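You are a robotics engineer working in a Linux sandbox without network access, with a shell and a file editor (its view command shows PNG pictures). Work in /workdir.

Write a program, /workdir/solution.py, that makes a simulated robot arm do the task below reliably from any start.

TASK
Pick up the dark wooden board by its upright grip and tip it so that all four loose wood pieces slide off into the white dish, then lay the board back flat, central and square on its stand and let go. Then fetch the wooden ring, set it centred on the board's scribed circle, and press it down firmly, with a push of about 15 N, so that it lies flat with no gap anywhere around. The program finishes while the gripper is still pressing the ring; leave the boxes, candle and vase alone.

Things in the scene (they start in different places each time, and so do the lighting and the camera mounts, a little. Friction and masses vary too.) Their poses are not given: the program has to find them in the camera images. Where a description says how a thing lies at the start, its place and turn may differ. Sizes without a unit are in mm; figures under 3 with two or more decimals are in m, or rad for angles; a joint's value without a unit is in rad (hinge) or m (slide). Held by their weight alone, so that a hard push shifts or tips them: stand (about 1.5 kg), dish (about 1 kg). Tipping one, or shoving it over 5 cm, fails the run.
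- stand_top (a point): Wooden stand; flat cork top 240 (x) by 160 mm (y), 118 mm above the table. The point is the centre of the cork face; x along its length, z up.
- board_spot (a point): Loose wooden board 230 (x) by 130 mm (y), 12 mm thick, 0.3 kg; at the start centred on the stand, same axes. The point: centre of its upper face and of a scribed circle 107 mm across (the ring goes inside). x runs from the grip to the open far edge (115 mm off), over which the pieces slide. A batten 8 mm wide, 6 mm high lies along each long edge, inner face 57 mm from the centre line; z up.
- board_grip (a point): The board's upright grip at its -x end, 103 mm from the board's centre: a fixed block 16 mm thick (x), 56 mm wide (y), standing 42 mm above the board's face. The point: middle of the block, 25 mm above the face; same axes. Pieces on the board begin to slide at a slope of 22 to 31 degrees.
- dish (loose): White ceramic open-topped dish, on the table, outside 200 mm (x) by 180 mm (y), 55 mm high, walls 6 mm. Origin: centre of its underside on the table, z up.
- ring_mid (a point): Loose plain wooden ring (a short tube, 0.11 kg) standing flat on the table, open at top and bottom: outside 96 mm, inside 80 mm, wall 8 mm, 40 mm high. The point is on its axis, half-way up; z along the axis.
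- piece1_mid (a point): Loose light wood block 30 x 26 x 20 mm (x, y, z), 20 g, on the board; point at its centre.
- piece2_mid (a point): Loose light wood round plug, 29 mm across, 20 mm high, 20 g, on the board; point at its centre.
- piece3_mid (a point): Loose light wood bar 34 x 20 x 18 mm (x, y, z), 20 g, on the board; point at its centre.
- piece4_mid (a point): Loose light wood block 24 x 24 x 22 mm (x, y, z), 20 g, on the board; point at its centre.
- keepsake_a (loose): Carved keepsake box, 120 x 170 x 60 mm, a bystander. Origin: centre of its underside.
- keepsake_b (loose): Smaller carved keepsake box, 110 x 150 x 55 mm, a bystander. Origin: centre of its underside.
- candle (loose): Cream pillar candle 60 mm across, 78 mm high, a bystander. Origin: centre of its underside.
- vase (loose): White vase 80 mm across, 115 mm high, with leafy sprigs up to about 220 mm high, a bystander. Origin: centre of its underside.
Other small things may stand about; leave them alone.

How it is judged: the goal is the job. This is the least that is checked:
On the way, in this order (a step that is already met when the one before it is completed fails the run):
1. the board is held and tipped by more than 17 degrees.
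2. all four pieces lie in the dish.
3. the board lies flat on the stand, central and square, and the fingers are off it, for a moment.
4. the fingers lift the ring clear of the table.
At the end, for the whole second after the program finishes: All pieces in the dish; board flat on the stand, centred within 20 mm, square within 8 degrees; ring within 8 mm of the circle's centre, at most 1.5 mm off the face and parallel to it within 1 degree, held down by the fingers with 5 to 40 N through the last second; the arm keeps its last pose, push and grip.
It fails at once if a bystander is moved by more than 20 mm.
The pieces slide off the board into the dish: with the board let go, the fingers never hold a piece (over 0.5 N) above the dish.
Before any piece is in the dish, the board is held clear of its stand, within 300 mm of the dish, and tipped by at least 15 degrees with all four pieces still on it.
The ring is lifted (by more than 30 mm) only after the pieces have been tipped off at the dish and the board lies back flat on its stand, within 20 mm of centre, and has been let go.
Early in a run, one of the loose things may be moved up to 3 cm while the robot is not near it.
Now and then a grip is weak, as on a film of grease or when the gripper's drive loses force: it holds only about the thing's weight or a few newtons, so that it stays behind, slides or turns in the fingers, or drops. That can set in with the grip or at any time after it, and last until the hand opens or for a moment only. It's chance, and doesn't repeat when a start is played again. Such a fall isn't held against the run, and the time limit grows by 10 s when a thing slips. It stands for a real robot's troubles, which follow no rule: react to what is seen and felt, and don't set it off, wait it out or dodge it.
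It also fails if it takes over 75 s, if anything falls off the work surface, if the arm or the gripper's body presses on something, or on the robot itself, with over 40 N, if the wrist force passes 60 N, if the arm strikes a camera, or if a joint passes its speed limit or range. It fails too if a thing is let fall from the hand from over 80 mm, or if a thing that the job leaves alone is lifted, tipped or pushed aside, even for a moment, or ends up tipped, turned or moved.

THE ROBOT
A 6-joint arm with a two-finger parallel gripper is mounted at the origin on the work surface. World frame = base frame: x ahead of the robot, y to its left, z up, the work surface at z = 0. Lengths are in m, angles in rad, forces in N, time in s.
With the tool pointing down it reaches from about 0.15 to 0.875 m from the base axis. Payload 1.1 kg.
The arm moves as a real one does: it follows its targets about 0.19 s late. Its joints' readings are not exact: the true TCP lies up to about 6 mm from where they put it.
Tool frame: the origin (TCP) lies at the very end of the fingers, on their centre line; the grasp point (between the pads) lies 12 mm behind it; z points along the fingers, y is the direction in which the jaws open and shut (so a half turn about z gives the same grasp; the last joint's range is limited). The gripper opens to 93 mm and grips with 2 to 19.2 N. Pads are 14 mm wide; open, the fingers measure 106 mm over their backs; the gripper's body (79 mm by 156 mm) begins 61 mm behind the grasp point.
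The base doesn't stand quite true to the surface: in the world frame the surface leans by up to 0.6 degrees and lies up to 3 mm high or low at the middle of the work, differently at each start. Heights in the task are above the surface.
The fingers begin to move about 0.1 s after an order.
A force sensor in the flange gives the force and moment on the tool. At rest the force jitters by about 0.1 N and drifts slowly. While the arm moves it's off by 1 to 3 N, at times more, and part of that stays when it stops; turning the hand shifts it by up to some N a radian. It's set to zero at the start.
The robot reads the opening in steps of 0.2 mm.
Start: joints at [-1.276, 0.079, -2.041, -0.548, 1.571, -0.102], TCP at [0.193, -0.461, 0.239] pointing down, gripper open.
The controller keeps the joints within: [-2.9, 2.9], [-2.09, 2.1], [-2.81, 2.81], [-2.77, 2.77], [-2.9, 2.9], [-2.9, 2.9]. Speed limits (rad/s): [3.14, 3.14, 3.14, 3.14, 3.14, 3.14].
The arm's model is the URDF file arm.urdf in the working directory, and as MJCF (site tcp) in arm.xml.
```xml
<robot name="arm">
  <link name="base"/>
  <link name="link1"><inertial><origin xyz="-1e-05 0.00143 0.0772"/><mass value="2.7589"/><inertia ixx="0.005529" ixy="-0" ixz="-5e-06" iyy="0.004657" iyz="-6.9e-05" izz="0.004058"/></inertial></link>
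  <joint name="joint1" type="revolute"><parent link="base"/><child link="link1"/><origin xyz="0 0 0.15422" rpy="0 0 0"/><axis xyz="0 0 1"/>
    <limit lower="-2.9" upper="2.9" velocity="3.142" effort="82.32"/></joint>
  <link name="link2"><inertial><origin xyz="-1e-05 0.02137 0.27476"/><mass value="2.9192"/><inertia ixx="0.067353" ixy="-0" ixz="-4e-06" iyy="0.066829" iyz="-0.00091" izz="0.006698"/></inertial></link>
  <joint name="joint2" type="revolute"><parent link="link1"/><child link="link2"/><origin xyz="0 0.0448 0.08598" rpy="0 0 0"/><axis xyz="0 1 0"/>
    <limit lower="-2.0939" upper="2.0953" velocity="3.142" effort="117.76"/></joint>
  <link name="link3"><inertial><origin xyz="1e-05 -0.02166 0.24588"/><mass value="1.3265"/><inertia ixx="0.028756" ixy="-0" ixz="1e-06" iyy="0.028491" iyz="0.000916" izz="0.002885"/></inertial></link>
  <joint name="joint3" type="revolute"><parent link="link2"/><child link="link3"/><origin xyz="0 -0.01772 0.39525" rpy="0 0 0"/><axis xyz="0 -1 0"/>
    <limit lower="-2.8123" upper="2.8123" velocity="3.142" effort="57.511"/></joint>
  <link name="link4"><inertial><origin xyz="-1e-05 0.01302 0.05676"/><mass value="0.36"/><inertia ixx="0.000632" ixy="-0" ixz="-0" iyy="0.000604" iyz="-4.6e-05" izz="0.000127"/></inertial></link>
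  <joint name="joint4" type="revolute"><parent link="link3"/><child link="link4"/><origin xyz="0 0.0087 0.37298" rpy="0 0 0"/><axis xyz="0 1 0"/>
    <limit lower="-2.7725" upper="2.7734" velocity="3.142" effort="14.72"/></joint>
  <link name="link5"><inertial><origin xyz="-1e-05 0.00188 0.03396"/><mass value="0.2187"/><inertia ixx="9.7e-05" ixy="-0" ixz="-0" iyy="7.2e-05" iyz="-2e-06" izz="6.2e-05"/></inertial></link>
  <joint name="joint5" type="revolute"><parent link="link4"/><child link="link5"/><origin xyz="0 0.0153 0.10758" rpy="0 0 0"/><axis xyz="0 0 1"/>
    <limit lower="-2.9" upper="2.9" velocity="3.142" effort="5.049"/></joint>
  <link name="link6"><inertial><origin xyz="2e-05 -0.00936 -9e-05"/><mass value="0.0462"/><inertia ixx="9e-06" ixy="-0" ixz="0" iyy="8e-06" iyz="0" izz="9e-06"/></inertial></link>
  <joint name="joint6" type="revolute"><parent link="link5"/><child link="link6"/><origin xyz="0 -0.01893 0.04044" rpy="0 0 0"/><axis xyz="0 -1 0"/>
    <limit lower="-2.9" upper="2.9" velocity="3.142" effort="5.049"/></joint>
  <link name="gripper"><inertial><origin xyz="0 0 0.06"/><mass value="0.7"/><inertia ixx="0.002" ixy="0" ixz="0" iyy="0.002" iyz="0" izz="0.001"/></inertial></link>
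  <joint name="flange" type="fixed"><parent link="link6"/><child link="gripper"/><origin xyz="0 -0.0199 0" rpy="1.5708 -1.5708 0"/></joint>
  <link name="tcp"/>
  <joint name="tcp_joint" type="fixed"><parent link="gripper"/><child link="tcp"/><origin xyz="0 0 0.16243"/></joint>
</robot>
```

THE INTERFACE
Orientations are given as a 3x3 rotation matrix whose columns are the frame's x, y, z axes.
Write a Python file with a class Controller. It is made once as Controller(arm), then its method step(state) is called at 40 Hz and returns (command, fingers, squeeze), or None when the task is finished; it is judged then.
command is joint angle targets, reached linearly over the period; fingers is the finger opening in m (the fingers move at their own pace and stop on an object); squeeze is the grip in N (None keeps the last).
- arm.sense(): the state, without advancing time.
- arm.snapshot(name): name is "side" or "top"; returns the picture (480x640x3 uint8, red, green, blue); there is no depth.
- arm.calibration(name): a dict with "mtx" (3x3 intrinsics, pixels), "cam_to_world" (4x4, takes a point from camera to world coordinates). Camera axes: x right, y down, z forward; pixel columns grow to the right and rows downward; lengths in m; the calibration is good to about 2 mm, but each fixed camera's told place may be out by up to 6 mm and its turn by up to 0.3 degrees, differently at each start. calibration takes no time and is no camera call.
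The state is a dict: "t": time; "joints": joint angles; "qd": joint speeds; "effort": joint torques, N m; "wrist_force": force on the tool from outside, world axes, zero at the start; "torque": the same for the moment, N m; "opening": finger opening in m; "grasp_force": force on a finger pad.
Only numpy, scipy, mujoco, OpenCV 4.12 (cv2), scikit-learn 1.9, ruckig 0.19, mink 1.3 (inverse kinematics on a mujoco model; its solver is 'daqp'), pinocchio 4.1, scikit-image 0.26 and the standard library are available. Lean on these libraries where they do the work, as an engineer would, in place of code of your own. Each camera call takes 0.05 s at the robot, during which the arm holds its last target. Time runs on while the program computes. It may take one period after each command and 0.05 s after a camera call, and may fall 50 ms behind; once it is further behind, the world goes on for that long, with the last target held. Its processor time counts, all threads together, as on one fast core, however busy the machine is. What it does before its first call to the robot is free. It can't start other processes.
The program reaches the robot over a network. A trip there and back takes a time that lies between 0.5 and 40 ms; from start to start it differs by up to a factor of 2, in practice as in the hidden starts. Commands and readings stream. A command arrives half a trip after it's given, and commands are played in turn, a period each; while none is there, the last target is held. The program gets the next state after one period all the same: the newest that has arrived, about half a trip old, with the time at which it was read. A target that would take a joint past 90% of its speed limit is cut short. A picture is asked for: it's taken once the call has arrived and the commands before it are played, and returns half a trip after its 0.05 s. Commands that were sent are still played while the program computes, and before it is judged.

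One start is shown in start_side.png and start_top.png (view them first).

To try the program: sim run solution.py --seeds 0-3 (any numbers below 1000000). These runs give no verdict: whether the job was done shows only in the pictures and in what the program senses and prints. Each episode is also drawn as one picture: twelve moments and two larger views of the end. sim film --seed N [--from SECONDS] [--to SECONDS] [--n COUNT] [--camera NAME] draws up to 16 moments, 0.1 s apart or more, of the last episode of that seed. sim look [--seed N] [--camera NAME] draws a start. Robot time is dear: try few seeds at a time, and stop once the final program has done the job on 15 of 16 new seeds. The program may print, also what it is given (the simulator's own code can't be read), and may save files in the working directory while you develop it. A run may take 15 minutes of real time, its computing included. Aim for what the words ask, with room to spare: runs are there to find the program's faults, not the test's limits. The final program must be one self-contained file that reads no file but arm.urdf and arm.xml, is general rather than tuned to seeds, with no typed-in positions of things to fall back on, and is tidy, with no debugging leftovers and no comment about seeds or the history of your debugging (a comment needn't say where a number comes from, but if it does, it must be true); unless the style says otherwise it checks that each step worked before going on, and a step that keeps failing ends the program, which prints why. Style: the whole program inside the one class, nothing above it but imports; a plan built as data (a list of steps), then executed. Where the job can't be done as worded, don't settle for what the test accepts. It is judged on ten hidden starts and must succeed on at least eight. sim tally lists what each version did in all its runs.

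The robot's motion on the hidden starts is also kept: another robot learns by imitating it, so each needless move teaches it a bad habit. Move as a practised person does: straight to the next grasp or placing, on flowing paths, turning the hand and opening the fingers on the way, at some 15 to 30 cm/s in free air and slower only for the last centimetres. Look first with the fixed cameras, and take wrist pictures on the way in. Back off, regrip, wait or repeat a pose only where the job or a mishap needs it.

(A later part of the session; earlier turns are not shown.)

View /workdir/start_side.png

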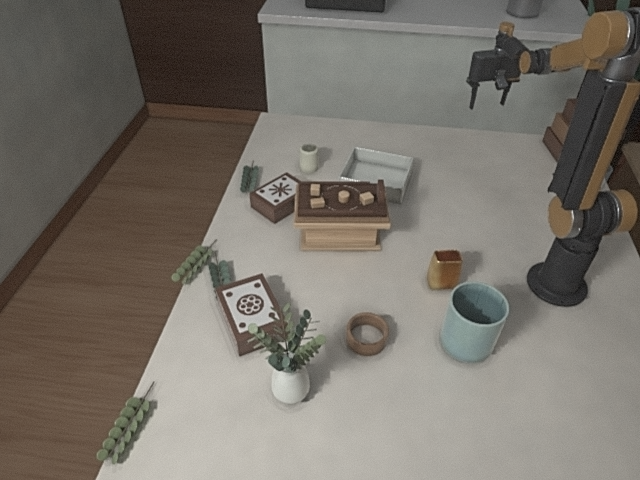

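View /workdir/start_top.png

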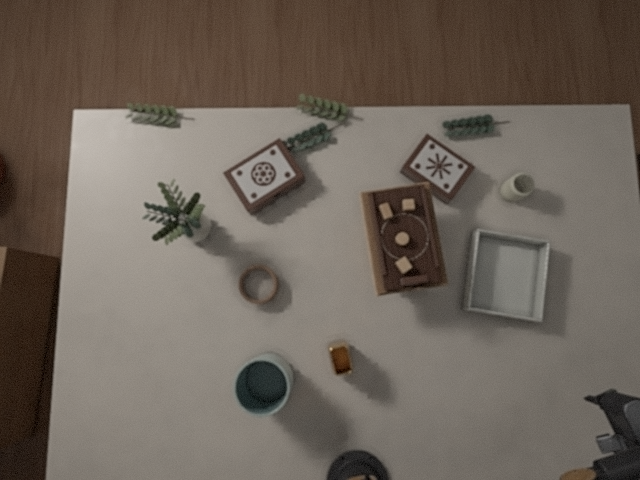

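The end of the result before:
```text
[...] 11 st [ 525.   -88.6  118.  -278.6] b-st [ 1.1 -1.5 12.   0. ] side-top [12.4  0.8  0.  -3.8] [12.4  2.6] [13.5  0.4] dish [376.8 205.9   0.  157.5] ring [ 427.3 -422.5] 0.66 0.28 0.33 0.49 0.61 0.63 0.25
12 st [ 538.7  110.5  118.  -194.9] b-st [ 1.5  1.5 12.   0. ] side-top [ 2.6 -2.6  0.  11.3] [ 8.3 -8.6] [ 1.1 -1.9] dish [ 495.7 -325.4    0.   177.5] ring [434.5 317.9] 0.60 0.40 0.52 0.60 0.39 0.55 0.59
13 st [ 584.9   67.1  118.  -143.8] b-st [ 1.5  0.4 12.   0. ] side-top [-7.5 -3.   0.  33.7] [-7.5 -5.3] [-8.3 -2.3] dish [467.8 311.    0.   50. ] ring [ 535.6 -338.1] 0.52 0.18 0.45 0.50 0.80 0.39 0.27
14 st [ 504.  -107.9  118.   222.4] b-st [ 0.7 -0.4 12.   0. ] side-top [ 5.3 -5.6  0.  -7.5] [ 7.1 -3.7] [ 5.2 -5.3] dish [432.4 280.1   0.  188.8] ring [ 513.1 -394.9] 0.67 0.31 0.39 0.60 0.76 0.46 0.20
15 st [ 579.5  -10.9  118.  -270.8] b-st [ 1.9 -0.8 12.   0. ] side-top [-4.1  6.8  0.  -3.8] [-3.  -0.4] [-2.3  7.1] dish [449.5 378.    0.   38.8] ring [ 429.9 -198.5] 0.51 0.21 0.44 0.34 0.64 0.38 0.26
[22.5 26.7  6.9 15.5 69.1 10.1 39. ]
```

```bash
cd /workdir; mkdir -p log; cat > exp_tail.py <<'E'

    DT = 0.025
    DOWN = np.array([[0.0, 1, 0], [1, 0, 0], [0, 0, -1]])
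    def __init__(self, arm):
        import mink, mujoco
        self.mink=mink
        self.arm=arm
        self.config=mink.Configuration(mujoco.MjModel.from_xml_path("arm.xml"))
        self.task=mink.FrameTask("tcp","site",position_cost=1.0,orientation_cost=0.3)
        self.state=arm.sense()
        self.config.update(self.state["joints"])
        T=self.config.get_transform_frame_to_world("tcp","site").as_matrix()
        self.goal=np.array([*T[:3,3],np.arctan2(T[1,1],T[0,1]),0])
        self.strokes=[]; self.fingers=0.093; self.sq=19.2
        self.log=[];self.pics={};self.tag=''
        self.fk=mink.Configuration(self.config.model)
        self.run=self.script()
    def commanded(self):
        return self.goal-sum((d*(1-tr.at_time(t)[0][0]) for t,tr,d in self.strokes),np.zeros(5))
    def glide(self,target,speed=0.28,blend=0.0,accel=0.9,spin=1.3):
        import ruckig
        d=np.array(target,float)-self.goal
        L=max(np.linalg.norm(d[:3]),np.linalg.norm(d[3:])*speed/spin,1e-5)
        i=ruckig.InputParameter(1); i.target_position=[1.];i.max_velocity=[speed/L];i.max_acceleration=[accel/L];i.max_jerk=[8*accel/L]
        tr=ruckig.Trajectory(1); ruckig.Ruckig(1).calculate(i,tr)
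        s=[0.0,tr,d]; self.strokes.append(s); self.goal=self.goal+d
        while s[0]<tr.duration-blend: yield
    def wait(self,t):
        for _ in range(round(t/self.DT)): yield
    def step(self,state):
        import pickle
        self.state=state
        try: next(self.run)
        except StopIteration:
            pickle.dump((self.log,self.pics,{n:self.arm.calibration(n) for n in('top','side')}),open('/workdir/log/e_%d.pkl'%int(self.arm.calibration('top')['cam_to_world'][0][3]*1e7),'wb')); return None
        for s in self.strokes: s[0]+=self.DT
        self.strokes=[s for s in self.strokes if s[0]<s[1].duration]
        p=self.commanded(); T=self.frame(p,p[4]); T[:3,:3]=T[:3,:3]@self.DOWN
        self.task.set_target(self.mink.SE3.from_matrix(T))
        for _ in range(2):
            self.config.integrate_inplace(self.mink.solve_ik(self.config,[self.task],1.0,"daqp",damping=1e-6),1.0)
        self.fk.update(state['joints'])
        self.log.append(dict(state,cmd=p,q=self.config.q.copy(),tag=self.tag,tcp=self.fk.get_transform_frame_to_world("tcp","site").as_matrix()))
        return self.config.q.copy(),self.fingers,self.sq
    def pic(self,k):
        self.pics[k]=({n:self.arm.snapshot(n) for n in('top','side')},self.commanded(),self.state['t'])
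    def down(self,z,speed,force):
        f0=self.state['wrist_force'][2]
        t=self.goal.copy();t[2]=z
        for _ in self.glide(t,speed):
            if self.state['wrist_force'][2]-f0>force:
                self.goal=self.commanded();self.strokes=[];self.goal[2]=self.log[-1]['tcp'][2,3];return
            yield
    def script(self):
        top,side=self.look('top'),self.look('side')
        st,_=self.find_stand(top); b,_=self.fit(top,self.board_marks,st+[0,0,.012,0],.009); bs,_=self.fit(side,self.board_marks,b,.018,.04)
        di,_=self.find_dish(top); r,_=self.find_ring(top)
        off=np.array([*((bs-b)[:2]*[.5,.35]),0,0]); B=b+off; r=r+off; di=di+off
        g=(self.frame(B)@[self.GRIP_X,0,0,1])[:3]
        P=lambda z:[g[0],g[1],g[2]+z,B[3],0]
        self.fingers=.05; self.tag='approach'
        yield from self.glide(P(.085),blend=.25)
        yield from self.glide(P(.03),.15)
        self.fingers=.021
        yield from self.glide(P(.012),.05)
        yield from self.wait(.15); self.tag='close'
        self.fingers=0
        yield from self.wait(.5); self.pic('gripped'); self.tag='lift'
        yield from self.glide(P(.075),.12)
        yield from self.wait(.6); self.pic('lifted'); self.tag='carry'
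        h=np.arctan2(di[1],di[0])*.7
        def pour(a):
            lip=self.frame([0,0,0,h],a)@[.218,0,-.024,0]
            return [di[0]-.03*np.cos(h)-lip[0],di[1]-.03*np.sin(h)-lip[1],max(.205,.075-lip[2]),h,a]
        yield from self.glide(pour(.15),.22,.3,.6); self.tag='tip'
        yield from self.glide(pour(.3),.1,.15,spin=.5)
        yield from self.glide(pour(.65),.1,spin=.25)
        yield from self.wait(.5); self.pic('tipped'); self.tag='back'
        yield from self.glide(pour(.1),.2,.3,spin=.9)
        yield from self.glide(P(.065),.25,.3)
        yield from self.glide(P(.03),.1); yield from self.wait(.3); self.pic('over'); self.tag='lay'
        yield from self.down(P(.0)[2],.015,7)
        yield from self.wait(.4); self.tag='open'; self.fingers=.044
        yield from self.wait(.4); self.pic('laid'); self.tag='toring'
        yield from self.glide(P(.09),.2,.2)
        y=0.0
        R=lambda z:[r[0]-.044,r[1],z,y,0]
        yield from self.glide(R(.22),blend=.3)
        yield from self.glide(R(.018)); yield from self.wait(.2); self.pic('atring'); self.tag='pinch'
        self.fingers=0
        yield from self.wait(.6); self.pic('pinched'); self.tag='ringlift'
        yield from self.glide(R(.22),blend=.3)
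        Q=lambda z,d=.044:[B[0]-d,B[1],B[2]+z,0,0]
        yield from self.glide(Q(.09),blend=.3)
        yield from self.glide(Q(.043),.15); yield from self.wait(.3); self.pic('hover'); self.tag='set'
        yield from self.down(Q(.005)[2],.015,4)
        yield from self.wait(.3); self.pic('touch'); self.fingers=.03; self.tag='rel'
        yield from self.wait(.3)
        yield from self.glide(Q(.056),.12,.1); self.fingers=.082
        yield from self.glide(Q(.056,0),.12); yield from self.wait(.3); self.pic('free'); self.tag='press'
        yield from self.down(Q(.025)[2],.012,4)
        yield from self.wait(.4)
        for _ in range(80):
            self.goal[2]-=np.clip((15-self.state['wrist_force'][2])*1e-5,-1e-4,1e-4); yield
        self.tag='hold'
        yield from self.wait(1.5); self.pic('end')
E
cat vis.py exp_tail.py > exp.py; time sim run exp.py --seeds 0-1; ls log pics
```

```text
seed 0: ran (34.97 s, 0.21 s of it while the program computed)
  peaks (forces smoothed over 0.04 s; joint_speed as a share of its limit): {'wrist_N': 14.76, 'joint_speed': 0.34}
seed 1: ran (34.36 s, 0.18 s of it while the program computed)
  peaks (forces smoothed over 0.04 s; joint_speed as a share of its limit): {'wrist_N': 15.18, 'joint_speed': 0.29}
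seed 0 drawn, picture: /workdir/pics/film_18_0.png
seed 1 drawn, picture: /workdir/pics/film_18_1.png
2 run
log:
e_4008141.pkl
e_4080772.pkl

pics:
a.png
film_18_0.png
film_18_1.png
look_1.png
look_2.png
m_side0.png
m_side1.png
m_top0.png
m_top1.png

real	1m30.802s
user	0m0.050s
sys	0m0.034s
```

View /workdir/pics/film_18_0.png

```bash
cd /workdir; python -c "import matplotlib; print(matplotlib.__version__)"; cat > ana.py <<'E'
import pickle,sys,numpy as np
np.set_printoptions(precision=2,suppress=True,linewidth=220)
log,pics,cal=pickle.load(open(sys.argv[1],'rb'))
for l in log[::int(sys.argv[2])]:
    if len(sys.argv)>3 and l['tag'] not in sys.argv[3:]: continue
    print('%5.2f %-8s'%(l['t'],l['tag']),'z%.1f'%(l['cmd'][2]*1e3),'a%.2f'%l['cmd'][4],'err',((l['tcp'][:3,3]-l['cmd'][:3])*1e3).round(1),'F',l['wrist_force'].round(1),'M',l['torque'],'o%.1f g%.1f'%(l['opening']*1e3,l['grasp_force']))
E
python ana.py log/e_4080772.pkl 6
```

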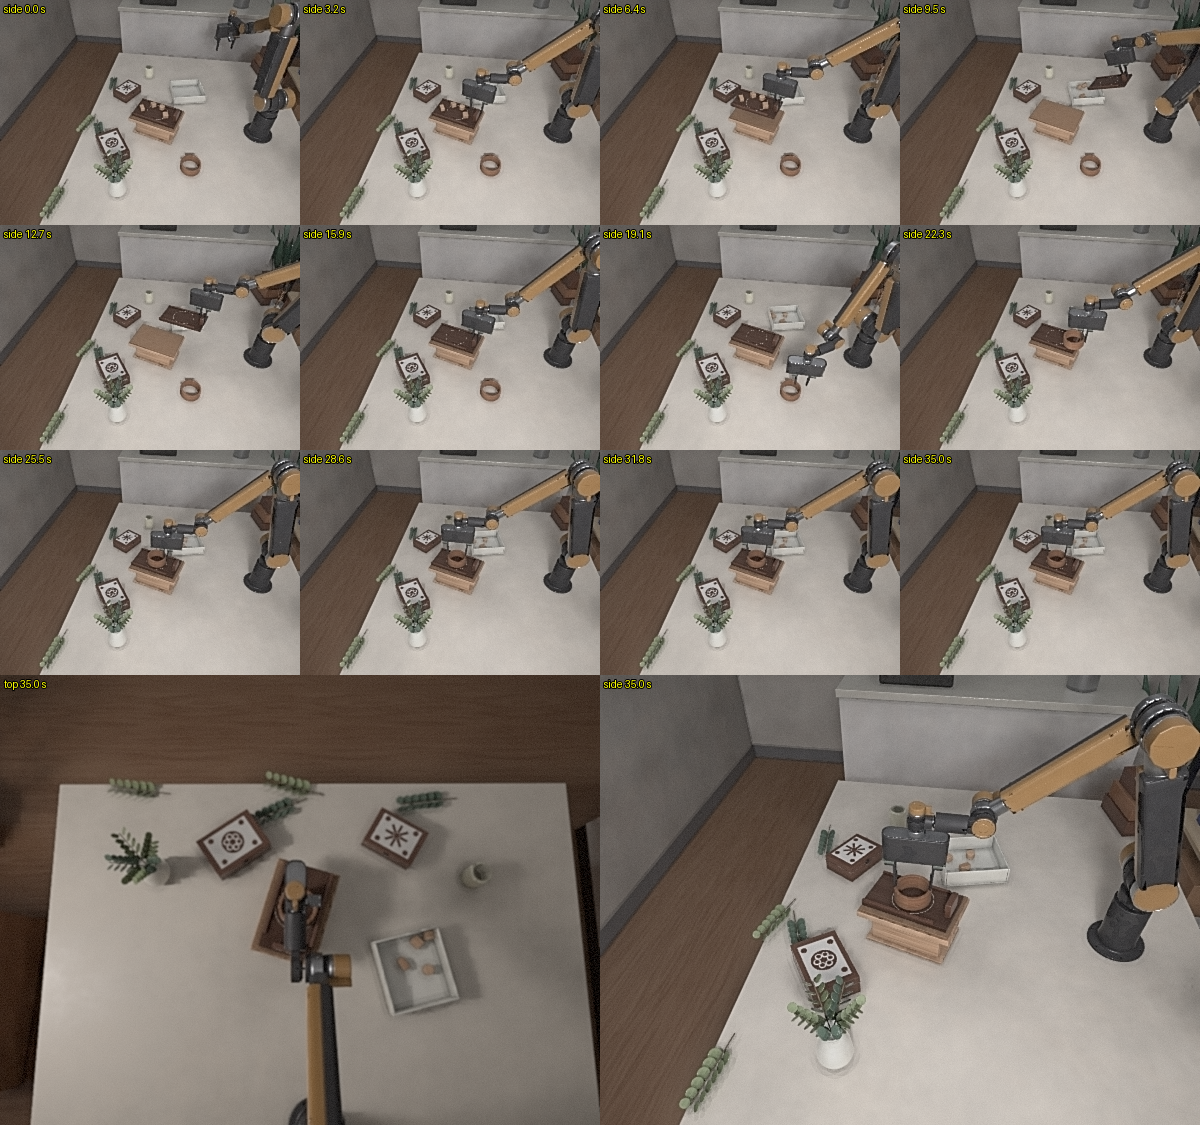

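```text
 0.00 approach z238.3 a0.00 err [-0. -0.  0.] F [0. 0. 0.] M [-0. -0.  0.] o93.1 g0.0
 0.38 approach z238.0 a0.00 err [-2.7 -5.6  0.4] F [ 0.  -0.2  0.2] M [-0.01  0.   -0.  ] o91.0 g0.0
 0.53 approach z237.1 a0.00 err [-12.5 -26.4   1.9] F [-0.6 -0.6 -0.9] M [-0.05  0.03 -0.01] o56.6 g0.0
 0.68 approach z235.5 a0.00 err [-22.6 -47.1   2.2] F [-2.3 -0.  -0.1] M [-0.02  0.06  0.01] o50.2 g0.0
 0.82 approach z233.9 a0.00 err [-26.2 -55.6   2.8] F [-2.4 -0.6  0. ] M [-0.01  0.07  0.  ] o50.1 g0.0
 0.97 approach z232.3 a0.00 err [-26.7 -57.5   3.2] F [-3.5 -0.3 -0.5] M [0.01 0.07 0.01] o49.9 g0.0
 1.12 approach z230.7 a0.00 err [-26.6 -57.9   3.4] F [-3.6  0.2 -0.1] M [-0.01  0.11  0.02] o49.9 g0.0
 1.27 approach z229.0 a0.00 err [-26.4 -58.2   3.6] F [-5.  -1.   0.1] M [-0.02  0.15  0.02] o49.9 g0.0
 1.43 approach z227.4 a0.00 err [-26.4 -58.2   3.6] F [-5.  -1.5 -1.3] M [-0.03  0.17  0.03] o49.9 g0.0
 1.57 approach z225.8 a0.00 err [-26.3 -58.3   3.6] F [-6.4 -1.7 -0.1] M [-0.07  0.2   0.06] o49.9 g0.0
 1.73 approach z224.2 a0.00 err [-26.5 -58.1   3.4] F [-6.3 -2.  -0.8] M [-0.08  0.22  0.05] o49.9 g0.0
 1.88 approach z222.6 a0.00 err [-26.5 -58.2   3.9] F [-6.8 -3.9 -0.2] M [-0.12  0.23  0.06] o49.9 g0.0
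 2.02 approach z220.9 a0.00 err [-27.4 -57.8   3.3] F [-6.6 -4.3 -1.1] M [-0.15  0.24  0.08] o49.9 g0.0
 2.17 approach z219.3 a0.00 err [-27.5 -58.    3.4] F [-8.6 -5.9 -0.2] M [-0.17  0.26  0.09] o49.9 g0.0
 2.33 approach z217.7 a0.00 err [-27.6 -58.2   3.6] F [-7.3 -6.4  0. ] M [-0.23  0.25  0.1 ] o49.9 g0.0
 2.48 approach z216.2 a0.00 err [-26.8 -56.5   3.6] F [-7.7 -7.8 -0.6] M [-0.27  0.25  0.1 ] o49.9 g0.0
 2.62 approach z214.7 a0.00 err [-19.8 -41.7   3.5] F [-6.5 -9.3 -0.5] M [-0.27  0.22  0.11] o49.9 g0.0
 2.77 approach z202.8 a0.00 err [ -8.9 -18.   13.7] F [-5.7 -8.6 -1.2] M [-0.26  0.22  0.13] o49.9 g0.0
 2.92 approach z180.6 a0.00 err [-2.  -4.3 29. ] F [-5.1 -9.5 -0.4] M [-0.3   0.2   0.12] o49.9 g0.0
 3.08 approach z162.8 a0.00 err [ 0.6 -1.  29.8] F [-5.6 -9.2  0.3] M [-0.31  0.19  0.11] o49.9 g0.0
 3.23 approach z160.0 a0.00 err [ 0.5 -0.5 13. ] F [ -5.9 -10.5   0.3] M [-0.31  0.22  0.11] o49.9 g0.0
 3.38 approach z156.7 a0.00 err [ 0.2 -0.3  6.5] F [ -6.4 -10.3  -0.4] M [-0.32  0.21  0.1 ] o49.9 g0.0
 3.52 approach z149.2 a0.00 err [ 0.6 -0.1 10.7] F [-5.9 -9.4 -0.2] M [-0.3   0.21  0.11] o24.8 g0.0
 3.67 approach z142.5 a0.00 err [ 0.2  0.2 10.8] F [-8.6 -8.9  2.2] M [-0.18  0.61  0.11] o21.2 g1.1
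 3.83 approach z142.0 a0.00 err [0.  0.1 3.9] F [ -5.8 -10.1  -0.1] M [-0.33  0.2   0.12] o21.0 g0.0
 3.98 close    z142.0 a0.00 err [-0.1  0.1  0.5] F [-6.1 -9.8  0. ] M [-0.32  0.21  0.12] o21.0 g0.0
 4.12 close    z142.0 a0.00 err [-0.1  0.1  0.2] F [ -4.  -10.6  -1.7] M [-0.34  0.05  0.17] o16.0 g19.2
 4.28 close    z142.0 a0.00 err [-0.1  0.1  0.2] F [-7.3 -9.5  1.7] M [-0.25  0.58  0.17] o15.8 g19.2
 4.42 close    z142.0 a0.00 err [-0.1  0.1  0.1] F [-7.7 -9.5  1.8] M [-0.24  0.65  0.17] o15.8 g19.2
 4.72 lift     z146.0 a0.00 err [-0.   0.2 -3.9] F [-8.6 -9.3  3.6] M [-0.21  0.84  0.13] o15.8 g19.2
 4.88 lift     z162.5 a0.00 err [ -0.9  -0.  -20.3] F [-5.5 -9.9 -2.9] M [-0.25  0.03  0.15] o15.8 g19.2
 5.03 lift     z180.5 a0.00 err [ -2.8  -0.1 -29.2] F [ -6.3 -10.   -5. ] M [-0.22  0.63  0.08] o16.0 g19.3
 5.17 lift     z198.0 a0.00 err [ -1.8  -0.1 -29.2] F [ -6.6 -10.8  -4.4] M [-0.17  0.57  0.13] o16.0 g19.3
 5.33 lift     z205.0 a0.00 err [ -1.7  -0.  -18.7] F [-6.1 -9.5 -5.3] M [-0.2   0.56  0.11] o16.0 g19.3
 5.47 lift     z205.0 a0.00 err [-1.   0.  -5.9] F [-6.2 -9.8 -3.7] M [-0.2   0.54  0.1 ] o16.0 g19.3
 5.62 lift     z205.0 a0.00 err [-0.7  0.  -2. ] F [-6.3 -9.4 -4.3] M [-0.18  0.57  0.12] o16.0 g19.3
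 5.78 lift     z205.0 a0.00 err [-0.5  0.  -1.1] F [-5.9 -9.9 -4. ] M [-0.19  0.58  0.11] o16.0 g19.3
 5.92 lift     z205.0 a0.00 err [-0.3  0.1 -0.5] F [-5.7 -9.7 -4.3] M [-0.2   0.57  0.11] o16.0 g19.3
 6.22 carry    z205.0 a0.00 err [ 0.5  0.6 -0.1] F [-6.  -9.7 -4.9] M [-0.18  0.57  0.11] o16.0 g19.3
 6.38 carry    z205.0 a0.00 err [8.1 7.2 0.3] F [-5.3 -9.3 -5.1] M [-0.16  0.56  0.11] o16.0 g19.3
 6.53 carry    z205.0 a0.01 err [21.6 19.   0.7] F [-5.8 -9.9 -4.5] M [-0.16  0.51  0.13] o16.0 g19.3
 6.67 carry    z205.0 a0.03 err [32.2 28.9  0.2] F [-5.6 -9.  -3.8] M [-0.12  0.52  0.13] o16.0 g19.3
 6.83 carry    z205.0 a0.04 err [36.2 32.   0.5] F [-4.8 -9.5 -3.9] M [-0.17  0.53  0.1 ] o16.0 g19.3
 6.97 carry    z205.0 a0.05 err [37.1 32.5  0.7] F [-5.9 -9.1 -3.5] M [-0.16  0.54  0.12] o16.0 g19.3
 7.12 carry    z205.0 a0.07 err [37.3 32.6  0.8] F [-6.5 -9.1 -2.8] M [-0.16  0.53  0.12] o16.0 g19.3
 7.28 carry    z205.0 a0.08 err [37.4 32.7  0.8] F [-5.9 -9.7 -4.6] M [-0.17  0.49  0.13] o16.0 g19.3
 7.42 carry    z205.0 a0.09 err [37.4 32.7  0.8] F [-6.7 -8.7 -4.2] M [-0.18  0.48  0.13] o16.0 g19.3
 7.58 carry    z205.0 a0.10 err [37.4 32.6  0.8] F [-5.7 -8.8 -4.8] M [-0.17  0.46  0.14] o16.0 g19.3
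 7.72 carry    z205.0 a0.12 err [37.4 32.6  0.7] F [-6.9 -8.6 -4.6] M [-0.16  0.45  0.15] o16.0 g19.3
 7.88 carry    z205.0 a0.13 err [37.4 32.6  0.7] F [-6.1 -8.2 -3.4] M [-0.16  0.44  0.14] o16.0 g19.3
 8.03 carry    z205.0 a0.14 err [34.6 29.9  0.7] F [-6.3 -8.9 -4.5] M [-0.15  0.43  0.14] o16.0 g19.3
 8.18 tip      z205.0 a0.16 err [23.  20.6  0.7] F [-7.2 -8.8 -3.5] M [-0.2   0.44  0.14] o16.0 g19.3
 8.32 tip      z205.0 a0.23 err [ 4.7 10.8  0.2] F [ -7.  -10.9  -2.9] M [-0.22  0.46  0.16] o16.0 g19.3
 8.47 tip      z205.0 a0.29 err [-4.4  4.9  0.5] F [-6.7 -9.4 -2.9] M [-0.22  0.34  0.16] o16.0 g19.3
 8.62 tip      z205.9 a0.31 err [-4.5  2.3 -0.7] F [ -6.5 -10.   -3.9] M [-0.23  0.25  0.2 ] o16.0 g19.3
 8.78 tip      z208.1 a0.35 err [-5.8  2.6 -2.6] F [-5.5 -9.  -3.5] M [-0.22  0.22  0.21] o16.0 g19.3
 8.93 tip      z210.4 a0.39 err [-6.2  2.7 -3. ] F [-7.  -9.2 -2.4] M [-0.23  0.19  0.22] o16.0 g19.3
 9.07 tip      z212.6 a0.43 err [-6.2  2.8 -3.2] F [-7.  -9.6 -2.7] M [-0.26  0.16  0.24] o16.0 g19.3
 9.22 tip      z214.9 a0.46 err [-6.2  2.7 -3.3] F [-7.2 -9.4 -2.7] M [-0.25  0.1   0.26] o16.0 g19.2
 9.38 tip      z217.1 a0.50 err [-6.2  2.7 -3.3] F [-6.4 -8.9 -2.4] M [-0.31  0.05  0.26] o16.0 g19.2
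 9.53 tip      z219.4 a0.54 err [-6.   2.6 -3.2] F [-6.2 -9.1 -2.1] M [-0.31 -0.04  0.26] o16.0 g19.2
 9.68 tip      z221.6 a0.58 err [-6.1  2.7 -3.2] F [ -6.6 -10.1  -1.1] M [-0.32 -0.07  0.3 ] o16.0 g19.2
 9.82 tip      z223.9 a0.61 err [-6.1  2.7 -3.3] F [-5.9 -9.2 -1.5] M [-0.31 -0.11  0.3 ] o16.0 g19.2
 9.97 tip      z225.8 a0.65 err [-5.5  2.4 -3. ] F [-7.3 -9.4 -1.3] M [-0.32 -0.15  0.31] o16.0 g19.2
10.12 tip      z226.0 a0.65 err [-2.1  0.9 -1.3] F [-5.6 -8.3 -1.6] M [-0.32 -0.2   0.29] o16.0 g19.2
10.28 tip      z226.0 a0.65 err [-0.4  0.2 -0.5] F [-6.2 -9.9 -1.3] M [-0.35 -0.23  0.32] o16.0 g19.2
10.43 tip      z226.0 a0.65 err [-0.1  0.1 -0. ] F [-5.9 -9.4 -1.1] M [-0.31 -0.21  0.3 ] o16.0 g19.2
10.57 tip      z226.0 a0.65 err [-0.1  0.   0.1] F [-6.5 -9.2 -1.2] M [-0.33 -0.2   0.32] o16.0 g19.2
10.88 back     z225.6 a0.64 err [ 1.  -0.4  0.4] F [-6.1 -9.1 -1.1] M [-0.34 -0.21  0.31] o16.0 g19.2
11.03 back     z222.5 a0.56 err [ 8.7 -4.   3.3] F [-5.9 -9.6 -1. ] M [-0.37 -0.24  0.31] o16.0 g19.2
11.18 back     z217.4 a0.42 err [16.4 -7.1  5.9] F [-6.6 -9.5 -1.9] M [-0.35 -0.18  0.3 ] o16.0 g19.2
11.32 back     z212.2 a0.29 err [18.6 -8.1  7.3] F [-7.2 -9.9 -2. ] M [-0.32 -0.06  0.29] o16.0 g19.2
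11.47 back     z207.4 a0.16 err [17.9 -7.9  7.6] F [-6.  -9.2 -3.8] M [-0.27  0.08  0.22] o16.0 g19.2
11.62 back     z204.9 a0.10 err [  4.4 -10.6   5.2] F [-7.3 -9.6 -1.8] M [-0.24  0.27  0.18] o16.0 g19.2
11.78 back     z204.0 a0.09 err [-21.3 -22.9   2.6] F [-7.1 -9.5 -2.5] M [-0.23  0.41  0.14] o16.0 g19.2
11.93 back     z203.0 a0.08 err [-37.3 -34.7   2. ] F [ -6.8 -10.4  -2.8] M [-0.25  0.44  0.14] o16.0 g19.3
12.07 back     z202.1 a0.07 err [-41.7 -38.1   1.6] F [-6.4 -8.8 -3.2] M [-0.2   0.44  0.16] o16.0 g19.3
12.22 back     z201.1 a0.06 err [-42.8 -38.7   1.2] F [-6.7 -9.2 -2.4] M [-0.21  0.41  0.15] o16.0 g19.2
12.38 back     z200.1 a0.05 err [-43.1 -39.    1.3] F [-6.8 -9.3 -3.7] M [-0.21  0.44  0.15] o16.0 g19.2
12.53 back     z199.1 a0.04 err [-43.2 -39.1   1.4] F [-6.9 -8.5 -3.2] M [-0.22  0.43  0.14] o16.0 g19.2
12.68 back     z198.1 a0.03 err [-43.3 -39.1   1.5] F [-6.9 -9.9 -3.4] M [-0.21  0.45  0.13] o16.0 g19.3
12.82 back     z197.1 a0.02 err [-43.4 -39.1   1.6] F [ -6.3 -10.   -3.2] M [-0.23  0.45  0.11] o16.0 g19.3
12.97 back     z196.2 a0.01 err [-43.4 -39.1   1.7] F [ -5.3 -10.3  -2.8] M [-0.24  0.45  0.11] o16.0 g19.3
13.12 back     z195.2 a0.00 err [-38.8 -34.8   1.7] F [ -6.6 -10.   -2.4] M [-0.23  0.48  0.11] o16.0 g19.3
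13.28 back     z186.7 a0.00 err [-22.6 -19.9   8.8] F [-6.  -9.4 -4.1] M [-0.2   0.43  0.13] o16.0 g19.2
13.43 back     z171.8 a0.00 err [-7.2 -5.7 18.9] F [-5.6 -8.5 -2.4] M [-0.16  0.42  0.13] o16.0 g19.2
13.57 back     z160.8 a0.00 err [-1.1 -1.2 18.6] F [ -5.4 -10.2  -3.1] M [-0.23  0.42  0.12] o16.0 g19.2
13.72 back     z160.0 a0.00 err [-0.2 -0.4  6.5] F [-6.3 -9.6 -3.9] M [-0.22  0.48  0.09] o16.0 g19.3
13.88 back     z160.0 a0.00 err [-0.1 -0.2  1.3] F [-6.4 -9.2 -2.9] M [-0.2  0.5  0.1] o16.0 g19.3
14.18 lay      z159.9 a0.00 err [ 0.1 -0.   0.5] F [-6.5 -9.1 -2.9] M [-0.21  0.51  0.11] o16.0 g19.3
14.32 lay      z157.7 a0.00 err [ 0.1 -0.   2.4] F [-6.2 -9.3 -3. ] M [-0.22  0.51  0.1 ] o16.0 g19.3
14.47 lay      z155.4 a0.00 err [0.1 0.  3.3] F [-6.  -9.9 -2.9] M [-0.22  0.5   0.11] o16.0 g19.3
14.62 lay      z153.2 a0.00 err [-0.  -0.   3.3] F [ -6.2 -10.3  -3.5] M [-0.25  0.5   0.11] o16.0 g19.3
14.78 lay      z150.9 a0.00 err [-0.   0.   3.3] F [-5.7 -9.7 -3.2] M [-0.21  0.48  0.11] o16.0 g19.3
14.93 lay      z148.7 a0.00 err [0.  0.  3.4] F [ -5.6 -10.1  -3.5] M [-0.22  0.48  0.11] o16.0 g19.3
15.07 lay      z146.4 a0.00 err [0.  0.  3.4] F [-6.2 -9.9 -2.7] M [-0.22  0.49  0.11] o16.0 g19.3
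15.22 lay      z144.2 a0.00 err [0.  0.  3.4] F [-6.2 -9.8 -2.5] M [-0.23  0.5   0.11] o16.0 g19.3
15.38 lay      z141.9 a0.00 err [0.  0.  3.4] F [ -5.9 -10.2  -3.3] M [-0.23  0.5   0.11] o16.0 g19.3
15.53 lay      z139.7 a0.00 err [ 0.3 -0.   3.6] F [ -6.7 -10.2  -2.7] M [-0.26  0.38  0.11] o16.0 g19.2
15.68 lay      z142.2 a0.00 err [ 1.2  0.1 -0. ] F [-8.2 -9.9  5.5] M [-0.23  0.79  0.07] o16.0 g19.2
15.82 lay      z142.2 a0.00 err [ 2.1  0.1 -0. ] F [-6.5 -9.3  6.8] M [-0.16  0.49  0.06] o16.0 g19.2
15.97 lay      z142.2 a0.00 err [1.4 0.1 0. ] F [-3.9 -8.8  2.5] M [-0.21 -0.11  0.12] o16.0 g19.1
16.12 open     z142.2 a0.00 err [0.7 0.  0. ] F [-4.1 -9.2  0.9] M [-0.19 -0.14  0.15] o15.8 g19.1
16.27 open     z142.2 a0.00 err [-0.3 -0.1 -0.7] F [-6.  -9.6  0.1] M [-0.3   0.22  0.1 ] o28.0 g0.0
16.43 open     z142.2 a0.00 err [-0.5 -0.1 -0.7] F [-6.2 -9.4  0.2] M [-0.3   0.21  0.11] o43.3 g0.0
16.73 toring   z144.6 a0.00 err [-0.4 -0.1 -2.7] F [-6.  -9.2  0.1] M [-0.31  0.21  0.1 ] o43.9 g0.0
16.88 toring   z163.0 a0.00 err [ -0.8  -0.1 -20.2] F [-5.2 -9.9 -0.1] M [-0.31  0.19  0.11] o43.9 g0.0
17.03 toring   z192.5 a0.00 err [ -1.2  -0.1 -39.3] F [-6.2 -9.7  0.4] M [-0.3   0.21  0.09] o43.9 g0.0
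17.18 toring   z215.1 a0.00 err [ -0.5  -0.1 -37.6] F [-6.4 -9.2 -0.8] M [-0.3   0.2   0.12] o43.9 g0.0
17.33 toring   z220.0 a0.00 err [  3.7  -5.2 -16.8] F [-5.8 -9.9 -0.5] M [-0.32  0.18  0.11] o43.9 g0.0
17.48 toring   z220.0 a0.00 err [ 15.9 -23.5  -3.7] F [ -5.6 -10.5  -0.9] M [-0.35  0.19  0.12] o43.9 g0.0
17.63 toring   z220.0 a0.00 err [ 29.7 -42.9  -0.4] F [-5.3 -9.5 -1. ] M [-0.35  0.17  0.1 ] o43.9 g0.0
17.78 toring   z220.0 a0.00 err [ 34.9 -50.3   0. ] F [ -5.7 -10.5   0.4] M [-0.34  0.19  0.11] o43.9 g0.0
17.93 toring   z220.0 a0.00 err [ 36.2 -51.6   0.3] F [-5.4 -9.7  0.8] M [-0.33  0.19  0.11] o43.9 g0.0
18.08 toring   z220.0 a0.00 err [ 36.  -51.2   0.4] F [ -4.7 -10.2  -0.3] M [-0.35  0.17  0.11] o43.9 g0.0
18.23 toring   z219.5 a0.00 err [ 28.8 -40.7   1. ] F [ -5.8 -12.   -0.6] M [-0.35  0.18  0.12] o43.9 g0.0
18.38 toring   z207.5 a0.00 err [ 13.8 -19.8  12.9] F [ -3.9 -10.    1.1] M [-0.33  0.17  0.11] o43.9 g0.0
18.53 toring   z175.8 a0.00 err [ 3.9 -4.4 39.3] F [ -5.1 -10.6   1.5] M [-0.32  0.18  0.12] o43.9 g0.0
18.68 toring   z134.1 a0.00 err [ 1.5 -0.  58.4] F [ -5.6 -10.5   0.6] M [-0.36  0.19  0.11] o43.9 g0.0
18.83 toring   z92.1 a0.00 err [ 1.3  1.  63.9] F [-4.9 -9.5  0.3] M [-0.35  0.15  0.12] o43.9 g0.0
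18.98 toring   z51.4 a0.00 err [ 1.5  1.3 63.4] F [ -4.6 -11.2  -0.7] M [-0.35  0.18  0.12] o43.9 g0.0
19.13 toring   z25.1 a0.00 err [ 1.4  1.2 48.5] F [ -5.  -11.7  -0.4] M [-0.36  0.15  0.12] o43.9 g0.0
19.28 toring   z18.0 a0.00 err [ 0.4  0.5 21.8] F [ -5.7 -10.9  -1.1] M [-0.35  0.16  0.11] o43.9 g0.0
19.43 toring   z18.0 a0.00 err [-0.3  0.1  5.1] F [ -4.7 -10.5  -0.3] M [-0.34  0.15  0.1 ] o43.9 g0.0
19.73 pinch    z18.0 a0.00 err [0.2 0.4 0.9] F [ -4.2 -10.5   0.8] M [-0.34  0.16  0.11] o43.9 g0.0
19.88 pinch    z18.0 a0.00 err [0.1 0.3 0.5] F [ -4.5 -10.5   0.4] M [-0.35  0.17  0.11] o37.6 g0.0
20.03 pinch    z18.0 a0.00 err [0.  0.2 0.3] F [ -4.3 -11.8   1.4] M [-0.43  0.19  0.1 ] o7.6 g21.0
20.18 pinch    z18.0 a0.00 err [0.  0.2 0.2] F [ -4.8 -10.7   2.1] M [-0.39  0.27  0.1 ] o7.7 g20.9
20.48 ringlift z18.1 a0.00 err [0.1 0.3 0.1] F [ -5.3 -11.1   3.5] M [-0.43  0.35  0.1 ] o7.7 g20.9
20.63 ringlift z27.1 a0.00 err [ 0.1  0.3 -8.9] F [ -5.4 -11.4   3.9] M [-0.45  0.38  0.11] o7.7 g20.9
20.78 ringlift z55.7 a0.00 err [ -1.3  -0.7 -34.8] F [ -5.5 -11.1  -1.7] M [-0.34  0.21  0.12] o7.7 g20.8
20.93 ringlift z96.9 a0.00 err [ -1.4  -0.7 -56.9] F [ -5.  -11.3  -2.4] M [-0.34  0.18  0.1 ] o7.7 g20.8
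21.08 ringlift z138.9 a0.00 err [ -1.4  -0.7 -64.7] F [ -4.2 -11.9  -1.4] M [-0.35  0.19  0.12] o7.7 g20.8
21.23 ringlift z180.4 a0.00 err [ -0.5  -0.2 -65.3] F [ -3.3 -11.6  -1.5] M [-0.37  0.18  0.12] o7.7 g20.8
21.38 ringlift z209.9 a0.00 err [ -0.5   0.5 -53.4] F [ -5.1 -10.7  -1.3] M [-0.35  0.18  0.11] o7.7 g20.8
21.53 ringlift z219.8 a0.00 err [ -7.8   9.6 -27.5] F [ -5.8 -10.4  -0.4] M [-0.35  0.2   0.11] o7.7 g20.8
21.68 ringlift z220.0 a0.00 err [-24.4  28.8  -8.2] F [-5.  -9.9 -0.7] M [-0.33  0.23  0.11] o7.7 g20.8
21.83 ringlift z220.0 a0.00 err [-36.8  43.6  -2.9] F [-4.3 -9.8 -0.4] M [-0.32  0.23  0.11] o7.7 g20.8
21.98 ringlift z220.0 a0.00 err [-40.4  48.3  -0.7] F [ -5.4 -10.8  -0.6] M [-0.33  0.22  0.11] o7.7 g20.8
22.13 ringlift z220.0 a0.00 err [-41.2  49.3  -0.5] F [ -4.9 -11.1  -1.2] M [-0.35  0.2   0.11] o7.7 g20.8
22.28 ringlift z220.0 a0.00 err [-41.5  49.5  -0.6] F [ -4.9 -10.6  -0.9] M [-0.33  0.21  0.11] o7.7 g20.8
22.43 ringlift z220.0 a0.00 err [-41.1  49.1  -0.4] F [-4.8 -9.9 -0.7] M [-0.34  0.21  0.11] o7.7 g20.8
22.58 ringlift z219.5 a0.00 err [-32.9  39.5   0.2] F [ -5.7 -10.8  -0.8] M [-0.36  0.21  0.11] o7.7 g20.8
22.73 ringlift z207.8 a0.00 err [-16.8  19.5  11.4] F [ -4.9 -11.    0.2] M [-0.37  0.14  0.11] o7.7 g20.8
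22.88 ringlift z185.9 a0.00 err [-4.7  5.1 27.2] F [ -4.1 -10.5  -0.3] M [-0.36  0.17  0.11] o7.7 g20.8
23.03 ringlift z173.6 a0.00 err [-0.3  1.2 23.2] F [ -5.2 -11.1  -0.7] M [-0.37  0.18  0.11] o7.7 g20.8
23.18 ringlift z173.0 a0.00 err [-0.3  0.5  7. ] F [ -5.8 -10.4  -1.9] M [-0.33  0.2   0.11] o7.7 g20.8
23.33 ringlift z173.0 a0.00 err [-0.   0.3  1.5] F [ -4.6 -10.6  -0.9] M [-0.36  0.19  0.1 ] o7.7 g20.8
23.63 set      z172.9 a0.00 err [0.1 0.1 0.6] F [ -4.6 -11.2  -0.8] M [-0.36  0.19  0.11] o7.7 g20.8
23.78 set      z170.7 a0.00 err [0.1 0.  2.5] F [ -4.4 -11.   -0.5] M [-0.34  0.19  0.12] o7.7 g20.8
23.93 set      z168.4 a0.00 err [0.1 0.  3.3] F [ -4.4 -10.8  -1.2] M [-0.34  0.2   0.1 ] o7.7 g20.8
24.08 set      z166.2 a0.00 err [-0.  -0.   3.3] F [ -4.3 -11.2  -1.4] M [-0.35  0.18  0.13] o7.7 g20.8
24.23 set      z163.9 a0.00 err [-0.  -0.   3.3] F [ -4.2 -11.1  -0.8] M [-0.36  0.19  0.11] o7.7 g20.8
24.38 set      z161.7 a0.00 err [-0.  -0.   3.4] F [ -4.7 -11.5  -0.6] M [-0.35  0.2   0.11] o7.7 g20.8
24.53 set      z159.4 a0.00 err [ 0.  -0.   3.4] F [ -5.  -11.   -0.5] M [-0.35  0.21  0.12] o7.7 g20.8
24.68 set      z157.2 a0.00 err [ 0.  -0.   3.4] F [ -5.2 -10.3  -0.4] M [-0.33  0.22  0.11] o7.7 g20.8
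24.83 set      z154.9 a0.00 err [ 0.  -0.   3.4] F [ -5.1 -10.5  -0.8] M [-0.35  0.21  0.11] o7.7 g20.8
24.98 set      z152.7 a0.00 err [ 0.  -0.   3.4] F [ -4.7 -11.1  -0.7] M [-0.36  0.2   0.11] o7.7 g20.8
25.13 set      z150.4 a0.00 err [0.  0.  3.4] F [ -4.5 -10.9  -1.1] M [-0.35  0.19  0.12] o7.7 g20.8
25.28 set      z148.2 a0.00 err [ 0.  -0.   3.4] F [ -4.8 -11.4  -0.6] M [-0.35  0.21  0.12] o7.7 g20.8
25.43 set      z145.9 a0.00 err [ 0.  -0.   3.4] F [ -4.4 -10.7  -0.5] M [-0.34  0.2   0.1 ] o7.7 g20.8
25.58 set      z143.7 a0.00 err [ 0.  -0.   3.4] F [ -4.1 -11.   -1. ] M [-0.35  0.2   0.1 ] o7.7 g20.8
25.73 set      z146.7 a0.00 err [ 1.   0.  -0.3] F [ -6.8 -11.    7.5] M [-0.28  0.58  0.13] o7.7 g20.8
25.88 set      z146.7 a0.00 err [ 0.9  0.  -0.3] F [ -4.1 -10.5   5.2] M [-0.26  0.09  0.13] o7.7 g20.8
26.18 rel      z146.7 a0.00 err [ 0.2  0.  -0.3] F [ -3.6 -11.    3.3] M [-0.33  0.    0.12] o7.6 g20.9
26.33 rel      z146.7 a0.00 err [-0.5 -0.  -0.9] F [ -4.6 -11.    0. ] M [-0.37  0.17  0.12] o26.4 g0.0
26.48 rel      z149.0 a0.00 err [-0.5 -0.  -3.2] F [ -4.7 -11.    0.1] M [-0.35  0.15  0.12] o29.9 g0.0
26.63 rel      z164.2 a0.00 err [ -1.   -0.  -17.4] F [ -4.7 -10.8  -0.8] M [-0.35  0.16  0.12] o30.0 g0.0
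26.78 rel      z181.1 a0.00 err [ -1.1  -0.  -24.9] F [ -4.8 -11.8  -0.6] M [-0.36  0.15  0.11] o30.0 g0.0
26.93 rel      z186.0 a0.00 err [ -0.6  -0.  -13.1] F [ -4.4 -10.3  -0.5] M [-0.34  0.15  0.11] o30.0 g0.0
27.08 rel      z186.0 a0.00 err [-11.   -0.   -2.5] F [ -4.5 -11.3  -0.4] M [-0.36  0.18  0.1 ] o42.0 g0.0
27.23 rel      z186.0 a0.00 err [-22.8   0.    0.9] F [ -5.  -10.6  -0.7] M [-0.36  0.18  0.11] o77.6 g0.0
27.38 rel      z186.0 a0.00 err [-21.5   0.1   0.6] F [ -4.8 -10.8  -0.5] M [-0.35  0.14  0.11] o81.8 g0.0
27.53 rel      z186.0 a0.00 err [-7.9 -0.   0. ] F [ -4.3 -10.8   0.4] M [-0.35  0.15  0.11] o82.0 g0.0
27.68 rel      z186.0 a0.00 err [-1.8 -0.1 -0.3] F [ -5. -11.  -1.] M [-0.35  0.16  0.11] o82.0 g0.0
27.98 press    z185.9 a0.00 err [-0.1 -0.   0.3] F [ -5.7 -11.1  -0.3] M [-0.36  0.17  0.12] o82.0 g0.0
28.13 press    z184.1 a0.00 err [-0.1 -0.   1.9] F [ -5.5 -10.6  -0. ] M [-0.35  0.18  0.12] o82.0 g0.0
28.28 press    z182.3 a0.00 err [ 0.3 -0.   3. ] F [ -5.6 -10.8  -0. ] M [-0.35  0.18  0.13] o82.0 g0.0
28.43 press    z180.5 a0.00 err [ 0.7 -0.   3.4] F [ -5.  -10.9  -0.1] M [-0.34  0.17  0.11] o82.0 g0.0
28.58 press    z178.7 a0.00 err [ 0.3 -0.   3. ] F [ -4.2 -10.9  -0.6] M [-0.35  0.15  0.11] o82.0 g0.0
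28.73 press    z176.9 a0.00 err [ 0.1 -0.   2.8] F [ -4.4 -10.3  -0.3] M [-0.35  0.15  0.11] o82.0 g0.0
28.88 press    z175.1 a0.00 err [ 0.1 -0.   2.8] F [ -5.  -11.    0.2] M [-0.35  0.18  0.1 ] o82.0 g0.0
29.03 press    z173.3 a0.00 err [ 0.  -0.1  2.7] F [ -4.8 -11.    0.2] M [-0.35  0.17  0.12] o82.0 g0.0
29.18 press    z171.5 a0.00 err [ 0.  -0.   2.7] F [ -5.1 -11.2  -0. ] M [-0.36  0.17  0.11] o82.0 g0.0
29.33 press    z169.7 a0.00 err [ 0.  -0.   2.7] F [ -4.7 -11.1   0.4] M [-0.36  0.17  0.11] o82.0 g0.0
29.48 press    z171.2 a0.00 err [ 0.4 -0.   0. ] F [ -6.1 -11.    4.6] M [-0.35  0.68  0.11] o82.0 g2.3
29.63 press    z171.2 a0.00 err [ 1.  -0.   0.1] F [ -7.4 -10.9   7.2] M [-0.33  0.93  0.12] o82.0 g3.7
29.78 press    z171.2 a0.00 err [ 0.9 -0.   0. ] F [ -5.6 -10.5   7.1] M [-0.32  0.59  0.11] o82.0 g3.6
29.93 press    z170.9 a0.00 err [ 0.9 -0.   0.3] F [ -4.9 -10.5   6.5] M [-0.33  0.46  0.11] o82.0 g3.3
30.08 press    z170.4 a0.00 err [ 0.9 -0.   0.8] F [ -4.8 -10.6   6.3] M [-0.33  0.45  0.11] o82.0 g3.3
30.23 press    z169.9 a0.00 err [ 0.9 -0.   1.3] F [ -5.1 -10.7   6.3] M [-0.33  0.46  0.12] o82.0 g3.3
30.38 press    z169.4 a0.00 err [ 0.9 -0.   1.9] F [ -6.1 -10.6   5.6] M [-0.33  0.68  0.11] o82.0 g3.1
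30.53 press    z168.8 a0.00 err [ 1.  -0.   2.4] F [ -7.2 -10.7   7.1] M [-0.35  0.94  0.11] o82.0 g3.4
30.68 press    z168.4 a0.00 err [ 1.3 -0.   2.9] F [ -7.5 -10.8   8.3] M [-0.34  1.01  0.11] o82.0 g4.1
30.83 press    z168.0 a0.00 err [ 1.6 -0.   3.3] F [ -7.5 -10.6   9.7] M [-0.33  1.14  0.11] o82.0 g4.8
30.98 press    z167.8 a0.00 err [ 1.8 -0.   3.6] F [ -8.1 -11.   11. ] M [-0.33  1.27  0.11] o82.0 g5.3
31.13 press    z167.5 a0.00 err [ 2.  -0.   3.8] F [ -8.6 -11.   11.7] M [-0.35  1.33  0.11] o82.0 g5.8
31.28 press    z167.4 a0.00 err [ 2.2 -0.   4. ] F [ -8.4 -10.8  12.4] M [-0.34  1.4   0.1 ] o82.0 g6.1
31.43 press    z167.2 a0.00 err [ 2.3 -0.   4.1] F [ -8.6 -11.1  12.7] M [-0.35  1.45  0.11] o82.0 g6.4
31.58 press    z167.1 a0.00 err [ 2.4 -0.   4.2] F [ -8.8 -10.9  13.1] M [-0.34  1.5   0.11] o82.0 g6.6
31.73 press    z167.0 a0.00 err [ 2.5 -0.   4.3] F [ -8.6 -10.8  14. ] M [-0.34  1.53  0.12] o82.0 g6.8
31.88 hold     z167.0 a0.00 err [ 2.5 -0.   4.4] F [ -8.9 -10.9  13.8] M [-0.35  1.55  0.11] o82.0 g6.9
32.03 hold     z167.0 a0.00 err [ 2.6 -0.   4.4] F [ -8.9 -11.   14.2] M [-0.35  1.57  0.11] o82.0 g7.0
32.18 hold     z167.0 a0.00 err [ 2.6 -0.   4.4] F [ -8.8 -11.2  14.3] M [-0.36  1.59  0.11] o82.0 g7.0
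32.33 hold     z167.0 a0.00 err [ 2.6 -0.   4.4] F [ -9.  -10.9  14.4] M [-0.35  1.6   0.12] o82.0 g7.0
32.48 hold     z167.0 a0.00 err [ 2.6 -0.   4.4] F [ -9.1 -10.9  14.2] M [-0.35  1.59  0.11] o82.0 g7.0
32.63 hold     z167.0 a0.00 err [ 2.6 -0.   4.4] F [ -8.8 -11.2  14. ] M [-0.34  1.59  0.12] o82.0 g7.0
32.78 hold     z167.0 a0.00 err [ 2.6 -0.   4.4] F [ -9.1 -11.2  14.4] M [-0.36  1.58  0.11] o82.0 g7.0
32.93 hold     z167.0 a0.00 err [ 2.6 -0.   4.4] F [ -8.9 -11.2  14.6] M [-0.35  1.58  0.1 ] o82.0 g7.0
33.08 hold     z167.0 a0.00 err [ 2.6 -0.   4.4] F [ -8.8 -11.2  14.3] M [-0.34  1.58  0.11] o82.0 g7.0
33.23 hold     z167.0 a0.00 err [ 2.6 -0.   4.4] F [ -8.9 -11.1  14.7] M [-0.35  1.58  0.1 ] o82.0 g7.0
Traceback (most recent call last):
  File "<string>", line 1, in <module>
    import matplotlib; print(matplotlib.__version__)
    ^^^^^^^^^^^^^^^^^
ModuleNotFoundError: No module named 'matplotlib'
```

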